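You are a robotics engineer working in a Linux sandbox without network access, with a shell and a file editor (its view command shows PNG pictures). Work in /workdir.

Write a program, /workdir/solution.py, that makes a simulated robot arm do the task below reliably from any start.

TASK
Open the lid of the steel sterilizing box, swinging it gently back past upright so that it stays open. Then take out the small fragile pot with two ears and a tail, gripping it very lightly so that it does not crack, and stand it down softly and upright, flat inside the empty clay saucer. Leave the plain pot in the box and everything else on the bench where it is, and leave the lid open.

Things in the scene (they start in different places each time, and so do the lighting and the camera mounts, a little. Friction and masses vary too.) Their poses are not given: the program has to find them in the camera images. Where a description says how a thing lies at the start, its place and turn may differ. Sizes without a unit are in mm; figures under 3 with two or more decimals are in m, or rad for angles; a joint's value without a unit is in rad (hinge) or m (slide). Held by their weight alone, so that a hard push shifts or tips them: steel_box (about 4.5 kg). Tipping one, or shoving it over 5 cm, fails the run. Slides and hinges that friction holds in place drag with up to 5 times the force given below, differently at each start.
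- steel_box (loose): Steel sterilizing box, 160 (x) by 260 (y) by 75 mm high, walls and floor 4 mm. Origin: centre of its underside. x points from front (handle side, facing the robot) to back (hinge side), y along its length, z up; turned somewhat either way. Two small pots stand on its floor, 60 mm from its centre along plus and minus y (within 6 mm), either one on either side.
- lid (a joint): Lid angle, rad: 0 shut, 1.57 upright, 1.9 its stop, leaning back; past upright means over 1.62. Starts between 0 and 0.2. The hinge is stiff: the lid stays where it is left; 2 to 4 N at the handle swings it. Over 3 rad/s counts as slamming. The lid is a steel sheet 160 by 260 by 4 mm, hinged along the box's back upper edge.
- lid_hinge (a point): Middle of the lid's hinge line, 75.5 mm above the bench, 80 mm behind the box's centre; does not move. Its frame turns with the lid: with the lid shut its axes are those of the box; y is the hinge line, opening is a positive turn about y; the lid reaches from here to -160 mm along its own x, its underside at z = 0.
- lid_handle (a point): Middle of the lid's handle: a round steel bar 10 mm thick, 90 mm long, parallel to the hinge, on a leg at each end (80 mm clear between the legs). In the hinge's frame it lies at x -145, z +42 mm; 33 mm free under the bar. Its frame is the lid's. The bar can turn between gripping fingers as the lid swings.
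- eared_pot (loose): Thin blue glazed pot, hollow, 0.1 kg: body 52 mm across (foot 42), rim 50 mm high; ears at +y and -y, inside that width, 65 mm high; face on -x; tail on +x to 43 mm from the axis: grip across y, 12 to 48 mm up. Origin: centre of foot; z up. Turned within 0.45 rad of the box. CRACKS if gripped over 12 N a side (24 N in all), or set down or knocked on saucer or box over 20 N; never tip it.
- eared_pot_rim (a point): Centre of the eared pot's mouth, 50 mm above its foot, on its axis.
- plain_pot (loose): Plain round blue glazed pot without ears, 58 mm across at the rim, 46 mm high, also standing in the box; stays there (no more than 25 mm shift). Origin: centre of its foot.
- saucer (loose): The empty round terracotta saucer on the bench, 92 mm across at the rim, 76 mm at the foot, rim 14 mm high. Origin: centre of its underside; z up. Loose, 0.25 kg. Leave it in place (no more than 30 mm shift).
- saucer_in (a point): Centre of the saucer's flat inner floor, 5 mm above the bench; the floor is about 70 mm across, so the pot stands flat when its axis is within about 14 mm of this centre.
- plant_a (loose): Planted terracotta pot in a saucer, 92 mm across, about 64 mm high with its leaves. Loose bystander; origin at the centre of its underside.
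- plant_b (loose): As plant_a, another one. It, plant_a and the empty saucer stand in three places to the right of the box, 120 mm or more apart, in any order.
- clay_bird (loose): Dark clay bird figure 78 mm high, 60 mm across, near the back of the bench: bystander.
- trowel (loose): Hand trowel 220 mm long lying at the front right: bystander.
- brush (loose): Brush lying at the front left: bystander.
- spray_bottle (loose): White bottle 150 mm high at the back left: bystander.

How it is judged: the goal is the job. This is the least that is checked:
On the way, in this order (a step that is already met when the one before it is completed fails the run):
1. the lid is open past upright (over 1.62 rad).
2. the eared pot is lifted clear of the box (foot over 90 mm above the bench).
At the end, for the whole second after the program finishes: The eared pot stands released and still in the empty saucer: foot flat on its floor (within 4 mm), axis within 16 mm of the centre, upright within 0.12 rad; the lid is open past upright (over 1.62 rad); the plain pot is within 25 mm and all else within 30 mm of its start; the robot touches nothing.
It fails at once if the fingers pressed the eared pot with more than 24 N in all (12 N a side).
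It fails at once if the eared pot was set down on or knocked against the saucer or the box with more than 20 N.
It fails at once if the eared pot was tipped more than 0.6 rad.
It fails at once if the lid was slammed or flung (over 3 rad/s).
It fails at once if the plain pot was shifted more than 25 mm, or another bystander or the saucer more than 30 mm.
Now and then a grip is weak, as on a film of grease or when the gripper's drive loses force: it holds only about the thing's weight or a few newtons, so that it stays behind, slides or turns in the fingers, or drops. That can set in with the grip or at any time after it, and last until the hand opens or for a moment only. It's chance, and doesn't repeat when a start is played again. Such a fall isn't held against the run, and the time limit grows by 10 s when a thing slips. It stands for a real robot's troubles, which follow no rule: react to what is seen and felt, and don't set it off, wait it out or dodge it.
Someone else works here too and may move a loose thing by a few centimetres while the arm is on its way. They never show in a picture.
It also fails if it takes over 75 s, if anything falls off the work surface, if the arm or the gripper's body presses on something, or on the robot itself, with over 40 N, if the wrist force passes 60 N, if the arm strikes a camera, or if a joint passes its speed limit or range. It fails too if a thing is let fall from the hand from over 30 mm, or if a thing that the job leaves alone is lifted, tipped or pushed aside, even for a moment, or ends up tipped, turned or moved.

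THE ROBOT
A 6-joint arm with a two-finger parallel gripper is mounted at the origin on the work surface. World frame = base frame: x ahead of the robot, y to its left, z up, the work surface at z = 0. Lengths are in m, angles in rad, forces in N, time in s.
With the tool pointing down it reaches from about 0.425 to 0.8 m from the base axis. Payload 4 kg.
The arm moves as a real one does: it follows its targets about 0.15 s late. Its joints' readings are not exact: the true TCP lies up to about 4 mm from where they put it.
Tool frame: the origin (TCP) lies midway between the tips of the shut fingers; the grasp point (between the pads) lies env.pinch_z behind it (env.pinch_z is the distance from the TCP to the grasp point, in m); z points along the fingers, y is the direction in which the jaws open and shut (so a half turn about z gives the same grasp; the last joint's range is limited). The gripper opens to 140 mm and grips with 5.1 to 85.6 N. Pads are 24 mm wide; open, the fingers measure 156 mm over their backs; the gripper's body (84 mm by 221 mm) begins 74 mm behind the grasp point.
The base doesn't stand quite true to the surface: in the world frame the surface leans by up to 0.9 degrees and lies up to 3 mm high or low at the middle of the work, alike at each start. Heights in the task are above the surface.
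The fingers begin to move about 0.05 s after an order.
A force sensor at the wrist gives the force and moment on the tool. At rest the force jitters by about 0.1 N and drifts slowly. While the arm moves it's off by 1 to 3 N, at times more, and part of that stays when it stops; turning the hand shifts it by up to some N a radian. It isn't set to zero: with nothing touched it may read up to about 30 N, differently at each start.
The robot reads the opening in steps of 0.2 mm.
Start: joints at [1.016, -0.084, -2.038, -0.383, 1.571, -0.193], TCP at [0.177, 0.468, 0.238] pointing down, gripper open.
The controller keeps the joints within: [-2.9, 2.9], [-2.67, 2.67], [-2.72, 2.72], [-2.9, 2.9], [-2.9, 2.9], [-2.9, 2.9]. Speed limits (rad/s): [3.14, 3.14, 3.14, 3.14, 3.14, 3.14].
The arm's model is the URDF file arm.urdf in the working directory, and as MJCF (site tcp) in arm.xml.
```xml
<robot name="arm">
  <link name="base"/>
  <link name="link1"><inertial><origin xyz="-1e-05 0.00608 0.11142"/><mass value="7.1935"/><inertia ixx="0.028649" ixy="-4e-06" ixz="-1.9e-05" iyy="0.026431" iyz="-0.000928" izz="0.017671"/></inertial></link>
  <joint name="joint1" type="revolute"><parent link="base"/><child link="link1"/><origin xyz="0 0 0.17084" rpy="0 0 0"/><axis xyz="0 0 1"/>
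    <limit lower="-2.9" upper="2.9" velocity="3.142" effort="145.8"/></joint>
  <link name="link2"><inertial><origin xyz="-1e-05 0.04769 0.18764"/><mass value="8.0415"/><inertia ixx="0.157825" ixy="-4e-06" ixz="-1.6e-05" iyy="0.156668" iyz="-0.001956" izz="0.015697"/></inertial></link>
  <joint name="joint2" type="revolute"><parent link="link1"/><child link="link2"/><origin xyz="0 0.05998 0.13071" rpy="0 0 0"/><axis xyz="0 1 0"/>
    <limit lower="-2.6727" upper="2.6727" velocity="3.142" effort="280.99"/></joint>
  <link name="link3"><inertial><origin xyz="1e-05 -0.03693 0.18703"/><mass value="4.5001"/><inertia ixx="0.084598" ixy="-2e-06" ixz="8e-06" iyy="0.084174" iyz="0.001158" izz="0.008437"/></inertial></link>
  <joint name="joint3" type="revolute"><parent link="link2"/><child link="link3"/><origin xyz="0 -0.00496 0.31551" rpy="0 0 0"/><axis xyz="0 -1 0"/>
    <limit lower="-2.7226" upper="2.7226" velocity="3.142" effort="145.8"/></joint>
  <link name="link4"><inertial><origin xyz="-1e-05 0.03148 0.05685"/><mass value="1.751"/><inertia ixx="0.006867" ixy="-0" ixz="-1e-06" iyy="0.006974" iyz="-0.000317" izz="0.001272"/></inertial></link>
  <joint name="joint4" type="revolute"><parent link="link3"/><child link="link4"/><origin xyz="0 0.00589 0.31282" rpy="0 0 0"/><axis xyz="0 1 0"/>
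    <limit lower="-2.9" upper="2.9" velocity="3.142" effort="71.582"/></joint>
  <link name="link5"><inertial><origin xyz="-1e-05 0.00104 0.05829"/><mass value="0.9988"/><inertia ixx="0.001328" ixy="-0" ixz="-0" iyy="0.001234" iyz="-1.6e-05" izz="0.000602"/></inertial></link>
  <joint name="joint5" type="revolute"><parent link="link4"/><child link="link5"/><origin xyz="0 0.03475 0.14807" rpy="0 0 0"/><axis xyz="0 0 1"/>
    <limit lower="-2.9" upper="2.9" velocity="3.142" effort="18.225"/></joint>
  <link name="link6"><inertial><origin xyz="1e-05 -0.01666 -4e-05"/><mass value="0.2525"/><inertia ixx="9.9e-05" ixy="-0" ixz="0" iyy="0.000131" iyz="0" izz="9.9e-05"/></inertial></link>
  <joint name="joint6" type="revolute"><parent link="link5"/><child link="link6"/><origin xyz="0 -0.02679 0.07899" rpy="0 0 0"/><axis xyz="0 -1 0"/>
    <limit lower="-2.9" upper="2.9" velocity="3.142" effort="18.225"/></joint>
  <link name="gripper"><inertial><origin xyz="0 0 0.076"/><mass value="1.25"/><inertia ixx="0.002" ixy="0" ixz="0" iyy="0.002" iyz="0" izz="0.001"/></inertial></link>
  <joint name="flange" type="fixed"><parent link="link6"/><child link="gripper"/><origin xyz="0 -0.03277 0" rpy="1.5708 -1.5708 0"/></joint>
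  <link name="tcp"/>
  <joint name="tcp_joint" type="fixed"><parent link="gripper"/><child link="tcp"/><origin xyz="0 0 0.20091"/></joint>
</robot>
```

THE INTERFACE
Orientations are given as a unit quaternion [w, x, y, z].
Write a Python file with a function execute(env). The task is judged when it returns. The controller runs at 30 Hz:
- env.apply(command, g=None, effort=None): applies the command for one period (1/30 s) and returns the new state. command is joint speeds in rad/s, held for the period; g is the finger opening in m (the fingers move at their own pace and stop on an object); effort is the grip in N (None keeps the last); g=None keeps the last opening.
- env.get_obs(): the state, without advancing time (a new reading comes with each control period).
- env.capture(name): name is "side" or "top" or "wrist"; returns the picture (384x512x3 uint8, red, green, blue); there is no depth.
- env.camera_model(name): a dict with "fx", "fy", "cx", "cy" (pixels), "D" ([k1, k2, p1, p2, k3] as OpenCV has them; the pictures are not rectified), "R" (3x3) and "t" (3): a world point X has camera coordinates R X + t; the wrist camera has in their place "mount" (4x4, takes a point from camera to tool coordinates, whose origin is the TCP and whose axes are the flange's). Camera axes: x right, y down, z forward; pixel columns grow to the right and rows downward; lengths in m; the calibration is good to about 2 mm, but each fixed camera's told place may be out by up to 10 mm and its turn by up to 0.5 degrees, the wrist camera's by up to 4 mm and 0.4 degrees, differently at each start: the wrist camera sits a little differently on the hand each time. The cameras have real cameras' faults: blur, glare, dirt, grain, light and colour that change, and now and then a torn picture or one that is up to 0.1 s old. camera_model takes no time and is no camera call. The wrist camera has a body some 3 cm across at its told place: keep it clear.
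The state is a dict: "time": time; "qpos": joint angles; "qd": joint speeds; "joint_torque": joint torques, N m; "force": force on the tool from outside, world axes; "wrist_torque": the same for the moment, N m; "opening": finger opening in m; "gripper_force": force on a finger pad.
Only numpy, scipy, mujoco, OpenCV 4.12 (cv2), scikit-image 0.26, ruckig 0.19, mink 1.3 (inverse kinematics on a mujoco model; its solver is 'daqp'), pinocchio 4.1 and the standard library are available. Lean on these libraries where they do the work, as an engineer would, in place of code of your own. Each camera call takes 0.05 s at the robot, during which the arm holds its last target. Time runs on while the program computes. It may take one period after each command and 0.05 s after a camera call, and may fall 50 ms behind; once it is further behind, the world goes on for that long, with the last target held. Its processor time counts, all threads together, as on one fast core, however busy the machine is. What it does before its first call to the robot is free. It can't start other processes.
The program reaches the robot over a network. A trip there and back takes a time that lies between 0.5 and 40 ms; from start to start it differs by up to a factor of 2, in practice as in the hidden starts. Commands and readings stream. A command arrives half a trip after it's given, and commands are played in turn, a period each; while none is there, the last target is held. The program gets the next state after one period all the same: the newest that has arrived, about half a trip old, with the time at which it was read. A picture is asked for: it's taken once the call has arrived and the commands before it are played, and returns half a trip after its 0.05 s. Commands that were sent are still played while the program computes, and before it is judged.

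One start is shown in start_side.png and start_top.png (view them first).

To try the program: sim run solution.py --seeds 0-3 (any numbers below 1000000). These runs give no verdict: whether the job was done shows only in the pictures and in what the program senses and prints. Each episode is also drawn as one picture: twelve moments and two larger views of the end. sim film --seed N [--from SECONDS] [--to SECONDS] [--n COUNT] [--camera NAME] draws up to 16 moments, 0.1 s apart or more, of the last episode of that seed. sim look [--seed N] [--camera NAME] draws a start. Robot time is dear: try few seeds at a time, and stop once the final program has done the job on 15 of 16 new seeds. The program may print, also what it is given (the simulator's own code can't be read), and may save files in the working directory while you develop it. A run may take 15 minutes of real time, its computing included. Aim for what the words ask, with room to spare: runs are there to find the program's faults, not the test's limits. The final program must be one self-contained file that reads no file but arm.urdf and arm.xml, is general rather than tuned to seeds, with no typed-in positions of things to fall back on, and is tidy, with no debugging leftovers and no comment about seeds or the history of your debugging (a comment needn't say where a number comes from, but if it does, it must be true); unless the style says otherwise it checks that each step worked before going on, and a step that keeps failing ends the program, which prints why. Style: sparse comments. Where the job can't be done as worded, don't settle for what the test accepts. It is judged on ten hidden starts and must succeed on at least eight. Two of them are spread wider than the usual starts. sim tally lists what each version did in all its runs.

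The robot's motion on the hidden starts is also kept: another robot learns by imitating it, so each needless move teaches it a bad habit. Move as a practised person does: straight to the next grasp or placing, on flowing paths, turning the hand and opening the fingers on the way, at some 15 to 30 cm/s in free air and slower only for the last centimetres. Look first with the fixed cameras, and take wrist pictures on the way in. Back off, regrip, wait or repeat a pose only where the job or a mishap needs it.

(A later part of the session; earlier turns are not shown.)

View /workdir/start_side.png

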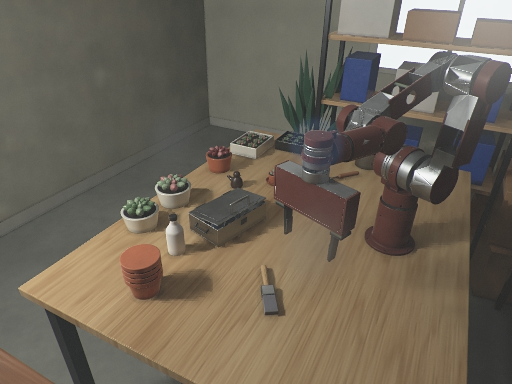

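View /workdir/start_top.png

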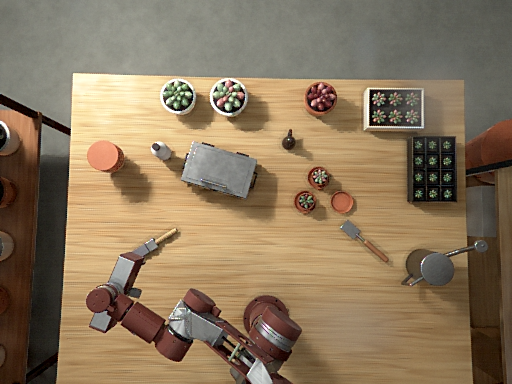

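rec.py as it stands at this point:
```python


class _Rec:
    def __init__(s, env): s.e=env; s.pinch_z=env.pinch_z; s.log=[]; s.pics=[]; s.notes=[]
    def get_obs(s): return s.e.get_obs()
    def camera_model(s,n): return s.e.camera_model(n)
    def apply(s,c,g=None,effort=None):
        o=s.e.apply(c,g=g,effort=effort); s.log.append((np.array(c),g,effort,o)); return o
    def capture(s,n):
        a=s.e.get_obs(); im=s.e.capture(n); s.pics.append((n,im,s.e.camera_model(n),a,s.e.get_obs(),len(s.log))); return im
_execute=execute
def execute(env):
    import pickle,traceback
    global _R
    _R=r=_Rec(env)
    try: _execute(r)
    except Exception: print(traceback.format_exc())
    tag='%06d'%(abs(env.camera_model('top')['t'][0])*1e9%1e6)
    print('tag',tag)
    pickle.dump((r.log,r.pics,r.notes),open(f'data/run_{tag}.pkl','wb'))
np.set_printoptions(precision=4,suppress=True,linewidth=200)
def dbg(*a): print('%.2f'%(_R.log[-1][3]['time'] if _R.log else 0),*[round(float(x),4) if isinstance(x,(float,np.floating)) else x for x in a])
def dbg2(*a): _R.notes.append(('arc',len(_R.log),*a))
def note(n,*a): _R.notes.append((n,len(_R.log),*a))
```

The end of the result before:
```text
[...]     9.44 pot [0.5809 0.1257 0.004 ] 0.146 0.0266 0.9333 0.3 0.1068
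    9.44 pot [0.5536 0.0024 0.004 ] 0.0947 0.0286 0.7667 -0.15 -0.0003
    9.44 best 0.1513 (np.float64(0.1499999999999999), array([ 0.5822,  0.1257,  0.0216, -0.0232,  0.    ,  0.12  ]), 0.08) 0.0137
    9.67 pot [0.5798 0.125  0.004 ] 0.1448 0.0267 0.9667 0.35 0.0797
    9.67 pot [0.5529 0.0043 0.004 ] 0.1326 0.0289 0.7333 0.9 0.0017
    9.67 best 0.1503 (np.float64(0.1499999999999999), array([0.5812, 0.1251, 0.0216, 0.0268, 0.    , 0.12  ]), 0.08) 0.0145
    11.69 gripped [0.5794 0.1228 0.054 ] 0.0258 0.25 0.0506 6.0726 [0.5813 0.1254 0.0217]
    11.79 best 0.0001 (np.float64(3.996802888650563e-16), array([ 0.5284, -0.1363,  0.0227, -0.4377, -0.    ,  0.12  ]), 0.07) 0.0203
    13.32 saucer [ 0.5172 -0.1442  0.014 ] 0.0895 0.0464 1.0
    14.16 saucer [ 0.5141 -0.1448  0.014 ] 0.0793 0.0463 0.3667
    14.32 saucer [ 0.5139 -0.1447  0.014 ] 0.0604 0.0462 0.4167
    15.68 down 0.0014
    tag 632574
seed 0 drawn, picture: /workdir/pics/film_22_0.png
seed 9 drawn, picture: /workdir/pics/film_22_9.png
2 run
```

```bash
cd /workdir; cat > t6.py <<'E'
for f in ('vis','mot','ut'): exec(open(f+'.py').read())
kin=Kinematics(); ims=[]
for tag in sys.argv[1:]:
    log,pics,notes=pickle.load(open(f'data/run_{tag}.pkl','rb')); print(tag)
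    for n in [n for n in notes if n[0]=='arc'][::5]: print(np.round(n[2:7],2),n[7]*1000,n[8])
    N={n[0]:n for n in notes}
    for k0,k1,st in ((N['grip'][1]-20,N['grip'][1]+30,3),(N['touch'][1]-24,N['touch'][1]+20,2)):
        f0=log[k0][3]['force']
        for l in log[k0:k1:st]: o=l[3]; print(round(o['time'],2),(o['force']-f0).round(1),kin.forward(o['qpos'])[:3,3],round(o['opening'],4),round(o['gripper_force'],1))
        print()
    ims+=[cv2.resize(p[1][120:280,150:350],None,fx=2,fy=2,interpolation=cv2.INTER_CUBIC) for p in pics[-5:]]
cv2.imwrite('m.png',grid(ims,5))
E
python t6.py 154028 632574
```

View /workdir/m.png

View /workdir/pics/film_22_9.png

```text
154028
[  0.34   0.07  -4.33 -12.63   0.  ] [-0.2734 -0.1019 -0.6323] 0.00868
[ 0.34  0.08 -0.91 -7.64  0.  ] [-1.063  -0.2235 -0.3533] 0.00868
[0.34 0.13 7.95 5.9  0.87] [-1.0137  0.1324 -0.3708] 0.00868
[0.37 0.22 9.28 3.35 2.27] [-0.642   0.5247 -0.5058] 0.00868
[ 0.46  0.36  9.47 -3.81  3.46] [-1.2307  0.291  -0.2352] 0.00868
[ 0.59  0.51  9.44 -3.18  4.61] [-2.0891 -0.1027  0.2793] 0.008897
[ 0.74  0.66  9.18 -0.71  5.31] [-2.944  -0.4151  0.9673] 0.008897
[0.89 0.81 8.67 6.41 5.21] [-3.1712 -0.5625  1.1829] 0.009113999999999999
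[ 1.04  0.96  8.8  -3.22  4.52] [-3.5739 -0.8421  1.8283] 0.009330999999999999
[ 1.19  1.11  8.48 -1.91  1.29] [-4.0165 -1.2117  2.7516] 0.009548
[ 1.34  1.26  7.49 -2.74 -2.18] [-4.1142 -1.5348  3.0557] 0.009548
[ 1.49  1.41  7.58 -4.03 -5.42] [-4.1028 -1.9615  2.9208] 0.009548
[ 1.65  1.55  7.84 -5.63 -5.49] [-4.0998 -2.3581  2.8653] 0.009548
[ 1.79  1.69  8.23 -6.02 -5.68] [-4.0751 -2.6687  3.0106] 0.009548
[ 1.92  1.78  7.14 -4.68 -5.56] [-4.1156 -2.9379  2.8869] 0.009548
[ 2.01  1.82  7.62 -3.9  -5.36] [-4.2301 -3.1051  2.6213] 0.009548
[ 2.06  1.83  6.9  -4.64 -5.04] [-4.3107 -3.2091  2.4615] 0.009548
11.03 [0. 0. 0.] [0.5869 0.1344 0.0223] 0.0755 0.0
11.13 [-0.  -0.2 -0.3] [0.587  0.1344 0.0223] 0.0716 0.0
11.23 [-0.   0.5 -0.3] [0.5869 0.1344 0.0222] 0.0675 0.0
11.33 [-0.4  0.1 -0.3] [0.5868 0.1344 0.022 ] 0.0636 0.0
11.43 [-0.2  0.5 -0.2] [0.5868 0.1344 0.0219] 0.0595 0.0
11.53 [-0.4  0.1  0.1] [0.5867 0.1344 0.0218] 0.0556 0.0
11.63 [-0.5  0.   0.4] [0.5867 0.1345 0.0218] 0.0516 3.4
11.8 [-0.1  0.4  0.4] [0.5868 0.1345 0.0218] 0.0514 6.0
11.9 [-0.1  0.3  0.1] [0.5867 0.1345 0.0218] 0.0514 6.0
12.0 [-0.1 -0.2 -2.5] [0.5857 0.1343 0.0222] 0.0514 6.0
12.1 [-0.3  0.1 -2.8] [0.5852 0.1343 0.0281] 0.0514 6.0
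12.2 [ 0.3 -0.5 -0.5] [0.5862 0.1343 0.0404] 0.0514 6.0
12.3 [-0.4  0.5 -1.8] [0.5866 0.1344 0.0548] 0.0514 6.0
12.4 [-1.1  0.8 -2.1] [0.5867 0.1344 0.0698] 0.0514 6.0
12.5 [-0.2  1.1 -1.4] [0.5861 0.1344 0.0843] 0.0514 6.0
12.6 [ 0.5  1.7 -0.6] [0.5853 0.1341 0.0989] 0.0514 6.0
12.7 [ 0.2 -0.  -0.4] [0.5847 0.1308 0.1135] 0.0514 6.0

15.52 [0. 0. 0.] [ 0.5204 -0.2956  0.0462] 0.0514 6.0
15.58 [ 0.9 -0.6 -0.1] [ 0.5204 -0.2958  0.0416] 0.0514 6.0
15.65 [ 1.5 -0.6 -0.9] [ 0.5201 -0.2957  0.037 ] 0.0514 6.0
15.72 [ 1.   0.5 -0.4] [ 0.5198 -0.2955  0.0335] 0.0514 6.0
15.78 [ 1.1  0.6 -0.7] [ 0.5199 -0.2957  0.0317] 0.0514 6.0
15.85 [ 0.6  0.4 -0.1] [ 0.5203 -0.2959  0.0309] 0.0514 6.0
15.92 [ 0.7  0.4 -0.3] [ 0.5205 -0.2961  0.0301] 0.0514 6.0
15.98 [ 0.8  0.6 -0.2] [ 0.5205 -0.2961  0.0291] 0.0514 6.0
16.05 [ 0.6  0.1 -0.2] [ 0.5204 -0.296   0.0279] 0.0514 6.0
16.12 [ 0.9  0.4 -0.1] [ 0.5204 -0.296   0.0268] 0.0514 6.0
16.18 [ 0.6  0.1 -0.1] [ 0.5203 -0.2959  0.0258] 0.0514 6.0
16.25 [0.1 1.1 2.1] [ 0.5204 -0.2959  0.0248] 0.0514 6.0
16.32 [-0.3  1.5  5. ] [ 0.521  -0.2965  0.0247] 0.0514 6.0
16.38 [-0.8  1.5  7.3] [ 0.5213 -0.2968  0.0246] 0.0514 6.0
16.45 [-0.   0.2  4.4] [ 0.5213 -0.2967  0.0246] 0.0516 1.8
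16.52 [0.1 1.2 0.4] [ 0.5205 -0.2962  0.0234] 0.054 0.0
16.58 [0.5 0.1 1. ] [ 0.5206 -0.2963  0.0236] 0.0571 0.0
16.65 [0.8 0.3 1.2] [ 0.5206 -0.2963  0.0237] 0.0603 0.0
16.72 [0.4 0.7 0.7] [ 0.5203 -0.2961  0.0233] 0.0636 0.0
16.78 [0.7 0.2 1. ] [ 0.5205 -0.2962  0.0235] 0.0671 0.0
16.85 [0.6 0.4 0.9] [ 0.5203 -0.2961  0.0233] 0.0701 0.0
16.92 [0.8 0.2 1. ] [ 0.5202 -0.296   0.0232] 0.0716 0.0

632574
[  0.38   0.11  -2.85 -11.04   0.  ] [-0.2429 -0.0164 -0.4943] 0.009548
[ 0.38  0.12 -1.63 -8.28  0.  ] [-1.6791 -0.1492  0.0811] 0.00868
[ 0.38  0.17  8.65 11.22  1.21] [-0.8408  0.0498 -0.2541] 0.00868
[0.41 0.26 8.98 3.83 2.57] [-0.1663  0.1884 -0.5292] 0.00868
[ 0.5   0.39  8.91 -5.3   3.63] [-1.0749  0.0294 -0.0748] 0.00868
[ 0.63  0.54  8.78 -2.34  4.76] [-2.1119 -0.1142  0.596 ] 0.00868
[ 0.78  0.69  9.43 15.41  5.26] [-1.9079 -0.0946  0.3687] 0.00868
[ 0.93  0.84  8.69 -2.6   4.89] [-1.8376 -0.0909  0.3584] 0.00868
[ 1.09  0.99  8.18 -4.54  3.42] [-2.7684 -0.3137  1.9066] 0.00868
[ 1.23  1.14  7.94 -0.76  0.34] [-3.0944 -0.4469  2.6532] 0.00868
[ 1.38  1.29  8.05 -0.33 -3.11] [-3.0093 -0.6633  2.2792] 0.008897
[ 1.54  1.44  8.66 -0.57 -5.9 ] [-2.9091 -0.7795  1.1679] 0.008897
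[ 1.69  1.59  7.51 -1.79 -5.65] [-2.9628 -0.865   0.1677] 0.00868
[ 1.84  1.71  7.74 -2.15 -5.62] [-3.14   -0.9647 -0.6741] 0.00868
[ 1.97  1.79  7.55 -2.39 -5.48] [-3.3551 -1.0365 -1.2664] 0.00868
[ 2.05  1.83  7.06 -3.52 -5.  ] [-3.5234 -1.0601 -1.6213] 0.00868
[ 2.09  1.83  6.95 -3.64 -4.96] [-3.6518 -1.101  -1.8533] 0.00868
11.06 [0. 0. 0.] [0.5815 0.1254 0.0223] 0.0755 0.0
11.16 [-0.3 -0.1 -0. ] [0.5816 0.1254 0.0223] 0.0716 0.0
11.26 [ 0.2 -0.3  0. ] [0.5815 0.1254 0.0221] 0.0675 0.0
11.36 [-0.1 -0.5  0.2] [0.5814 0.1253 0.0219] 0.0636 0.0
11.46 [ 0.4 -0.2  0.2] [0.5814 0.1253 0.0218] 0.0595 0.0
11.56 [ 0.2 -0.1  0. ] [0.5814 0.1253 0.0218] 0.0556 0.0
11.66 [-0.2 -0.3 -0. ] [0.5814 0.1254 0.0217] 0.0516 0.2
11.82 [-0.3 -0.2  0. ] [0.5814 0.1254 0.0217] 0.0506 6.0
11.93 [-0.1 -0.4  0. ] [0.5814 0.1254 0.0217] 0.0506 6.0
12.03 [ 0.2 -0.7 -1.9] [0.5804 0.1252 0.0222] 0.0506 6.0
12.12 [-0.3  0.3 -2.9] [0.58   0.1252 0.0282] 0.0506 6.0
12.22 [ 0.7 -1.1 -2. ] [0.5809 0.1253 0.0404] 0.0506 6.0
12.32 [ 0.3  0.2 -1.3] [0.5813 0.1253 0.0548] 0.0506 6.0
12.43 [-0.4  0.  -0.7] [0.5814 0.1253 0.0698] 0.0506 6.0
12.53 [-0.1 -0.5 -1.8] [0.5809 0.1253 0.0845] 0.0506 6.0
12.62 [ 0.7  1.7 -2.4] [0.5798 0.1248 0.099 ] 0.0506 6.0
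12.72 [-0.1 -0.1 -1.2] [0.5786 0.1215 0.1138] 0.0506 6.0

14.91 [0. 0. 0.] [ 0.5157 -0.1447  0.0441] 0.0506 6.0
14.97 [ 0.2  0.3 -0.7] [ 0.5156 -0.1447  0.0393] 0.0506 6.0
15.04 [-0.1  0.5 -1.1] [ 0.5153 -0.1446  0.0351] 0.0506 6.0
15.11 [-0.5  0.4 -1. ] [ 0.5152 -0.1446  0.0324] 0.0506 6.0
15.18 [ 0.2 -0.2 -0.3] [ 0.5155 -0.1447  0.0312] 0.0506 6.0
15.24 [-0.6 -0.2 -0.4] [ 0.5158 -0.1449  0.0304] 0.0506 6.0
15.31 [-0.  -0.  -0.7] [ 0.5159 -0.145   0.0295] 0.0506 6.0
15.38 [-0.5 -0.1 -0.4] [ 0.5158 -0.1449  0.0284] 0.0506 6.0
15.44 [-0.4 -0.1 -0.7] [ 0.5158 -0.1449  0.0274] 0.0506 6.0
15.51 [-0.6 -0.2 -0.6] [ 0.5157 -0.1449  0.0263] 0.0506 6.0
15.57 [-0.2  0.1 -0.3] [ 0.5157 -0.1449  0.0252] 0.0506 6.0
15.64 [-0.7 -0.3  0.9] [ 0.5157 -0.1449  0.0242] 0.0506 6.0
15.71 [-2.1  1.1  6.5] [ 0.5165 -0.1452  0.0241] 0.0506 6.0
15.78 [-2.9  1.7  9.1] [ 0.5169 -0.1454  0.024 ] 0.0506 6.0
15.84 [-1.3  0.4  5.5] [ 0.5169 -0.1454  0.024 ] 0.0508 1.9
15.91 [-1.3 -0.3 -0. ] [ 0.5159 -0.1451  0.0228] 0.0532 0.0
15.97 [0.4 0.1 1.1] [ 0.5163 -0.1452  0.0232] 0.0562 0.0
16.04 [-0.6 -0.4  0.5] [ 0.516  -0.1451  0.0229] 0.0595 0.0
16.11 [-0.4  0.2  0.4] [ 0.5159 -0.145   0.0228] 0.0627 0.0
16.18 [-0.4 -0.3  0.8] [ 0.5159 -0.1451  0.0229] 0.0662 0.0
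16.24 [-0.6 -0.   0.7] [ 0.5157 -0.145   0.0227] 0.0694 0.0
16.31 [-0.5  0.2  0.9] [ 0.5156 -0.1449  0.0226] 0.0714 0.0
```

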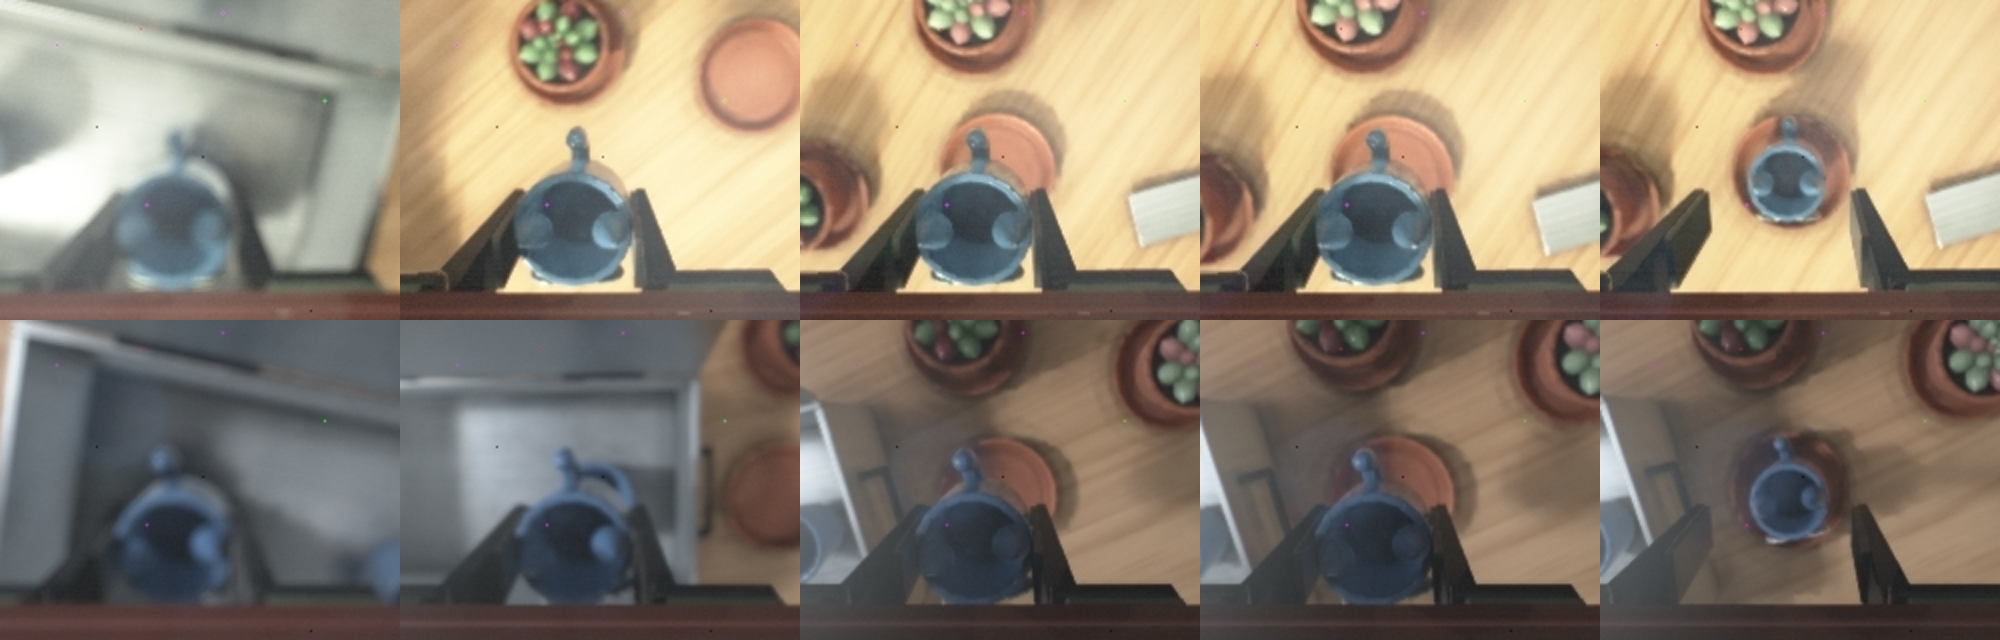

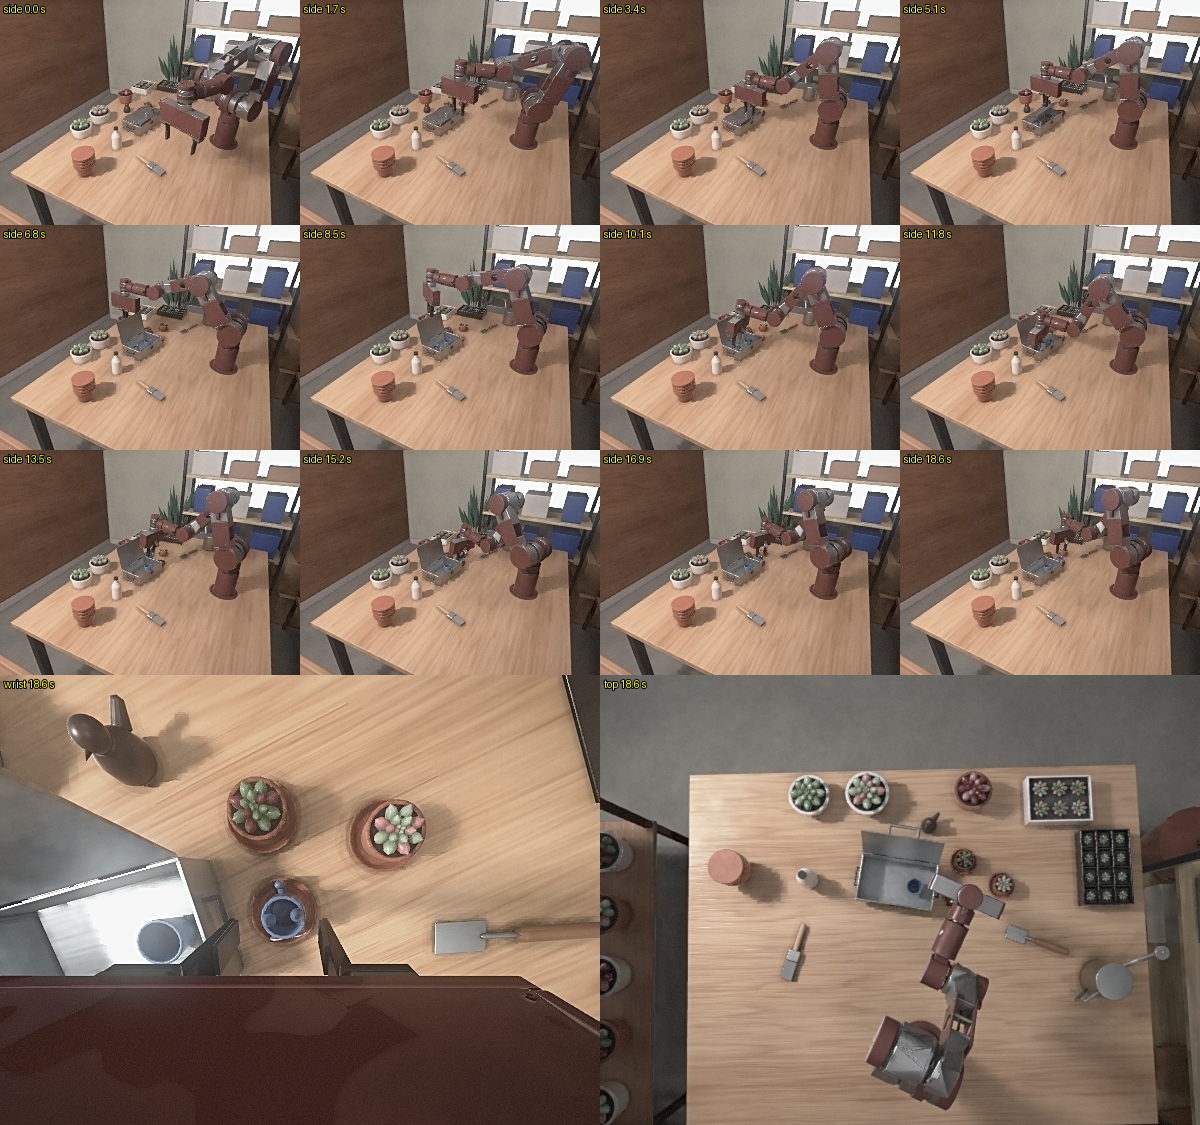

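```bash
cd /workdir; cat > t7.py <<'E'
for f in ('vis','mot','ut'): exec(open(f+'.py').read())
kin=Kinematics(); ims=[]
for tag in sys.argv[1:]:
    log,pics,notes=pickle.load(open(f'data/run_{tag}.pkl','rb')); print(tag)
    for p in pics[-5:-1]:
        T=kin.forward(p[3]['qpos']); v=View(p[1],p[2],T); v.free[262:]=0
        c,r,q=fit_rim(v,blueness,T[:3,3]+[0,0,.0325],.026); print((c-T[:3,3])@T[:3,:3]*1000,r*1000,q)
        rgb,seen,g=v.plan(c,.05,.0003,c[2]); w=blueness(rgb); w=(w-w.min())/np.ptp(w)*255
        im=np.dstack([w]*3).astype(np.uint8); cv2.circle(im,(167,167),int(r/.0003),(255,0,0),1); ims.append(im)
cv2.imwrite('m.png',grid(ims,4))
E
python t7.py 154028 632574
```

View /workdir/m.png

```text
154028
[  0.4481   1.3857 -32.6841] 25.422125331907772 0.8
[  1.5053   1.5934 -32.5561] 25.74101761373705 0.7833333333333333
[  1.661    1.5476 -32.5401] 25.777213225609096 0.7833333333333333
[  1.5889   1.4223 -32.5411] 25.8978937740828 0.75
632574
[  2.262    1.0253 -32.4636] 26.100413194282584 0.7833333333333333
[  2.7422   1.5488 -32.4019] 25.307805047029515 0.8166666666666667
[  1.7672   1.6017 -32.5307] 26.052395820004307 0.7
[  1.6229   1.5826 -32.5351] 26.030676521456073 0.75
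```

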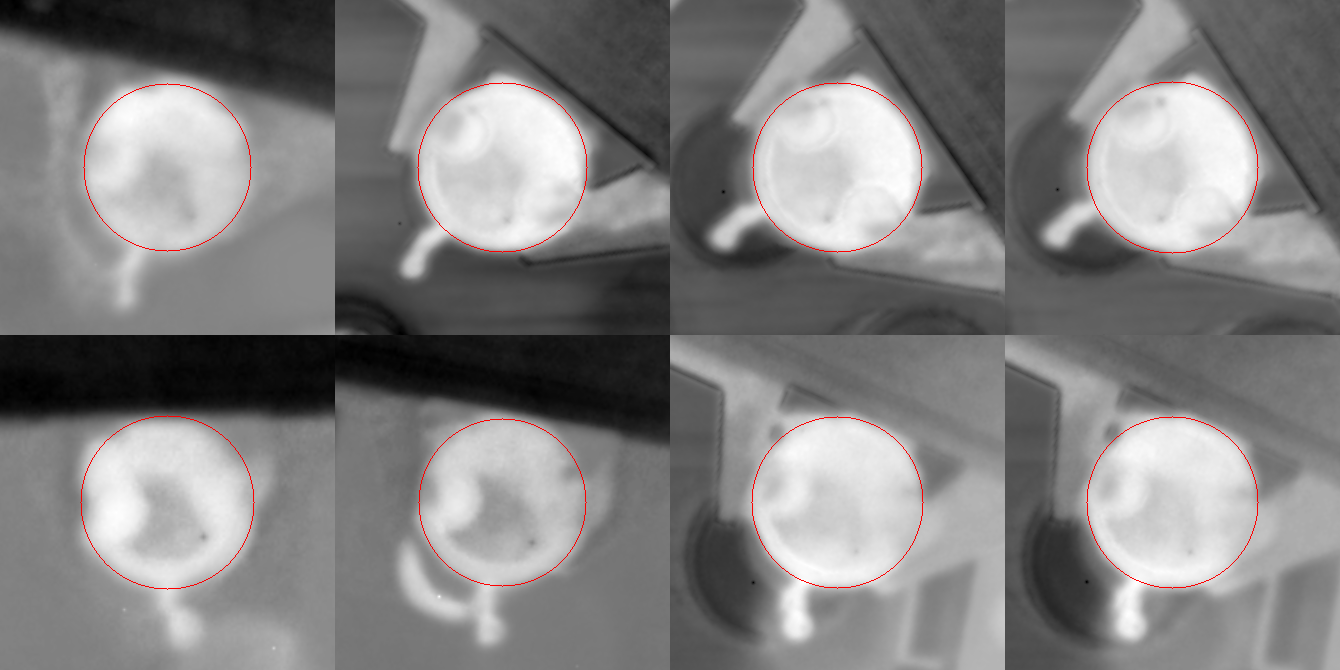

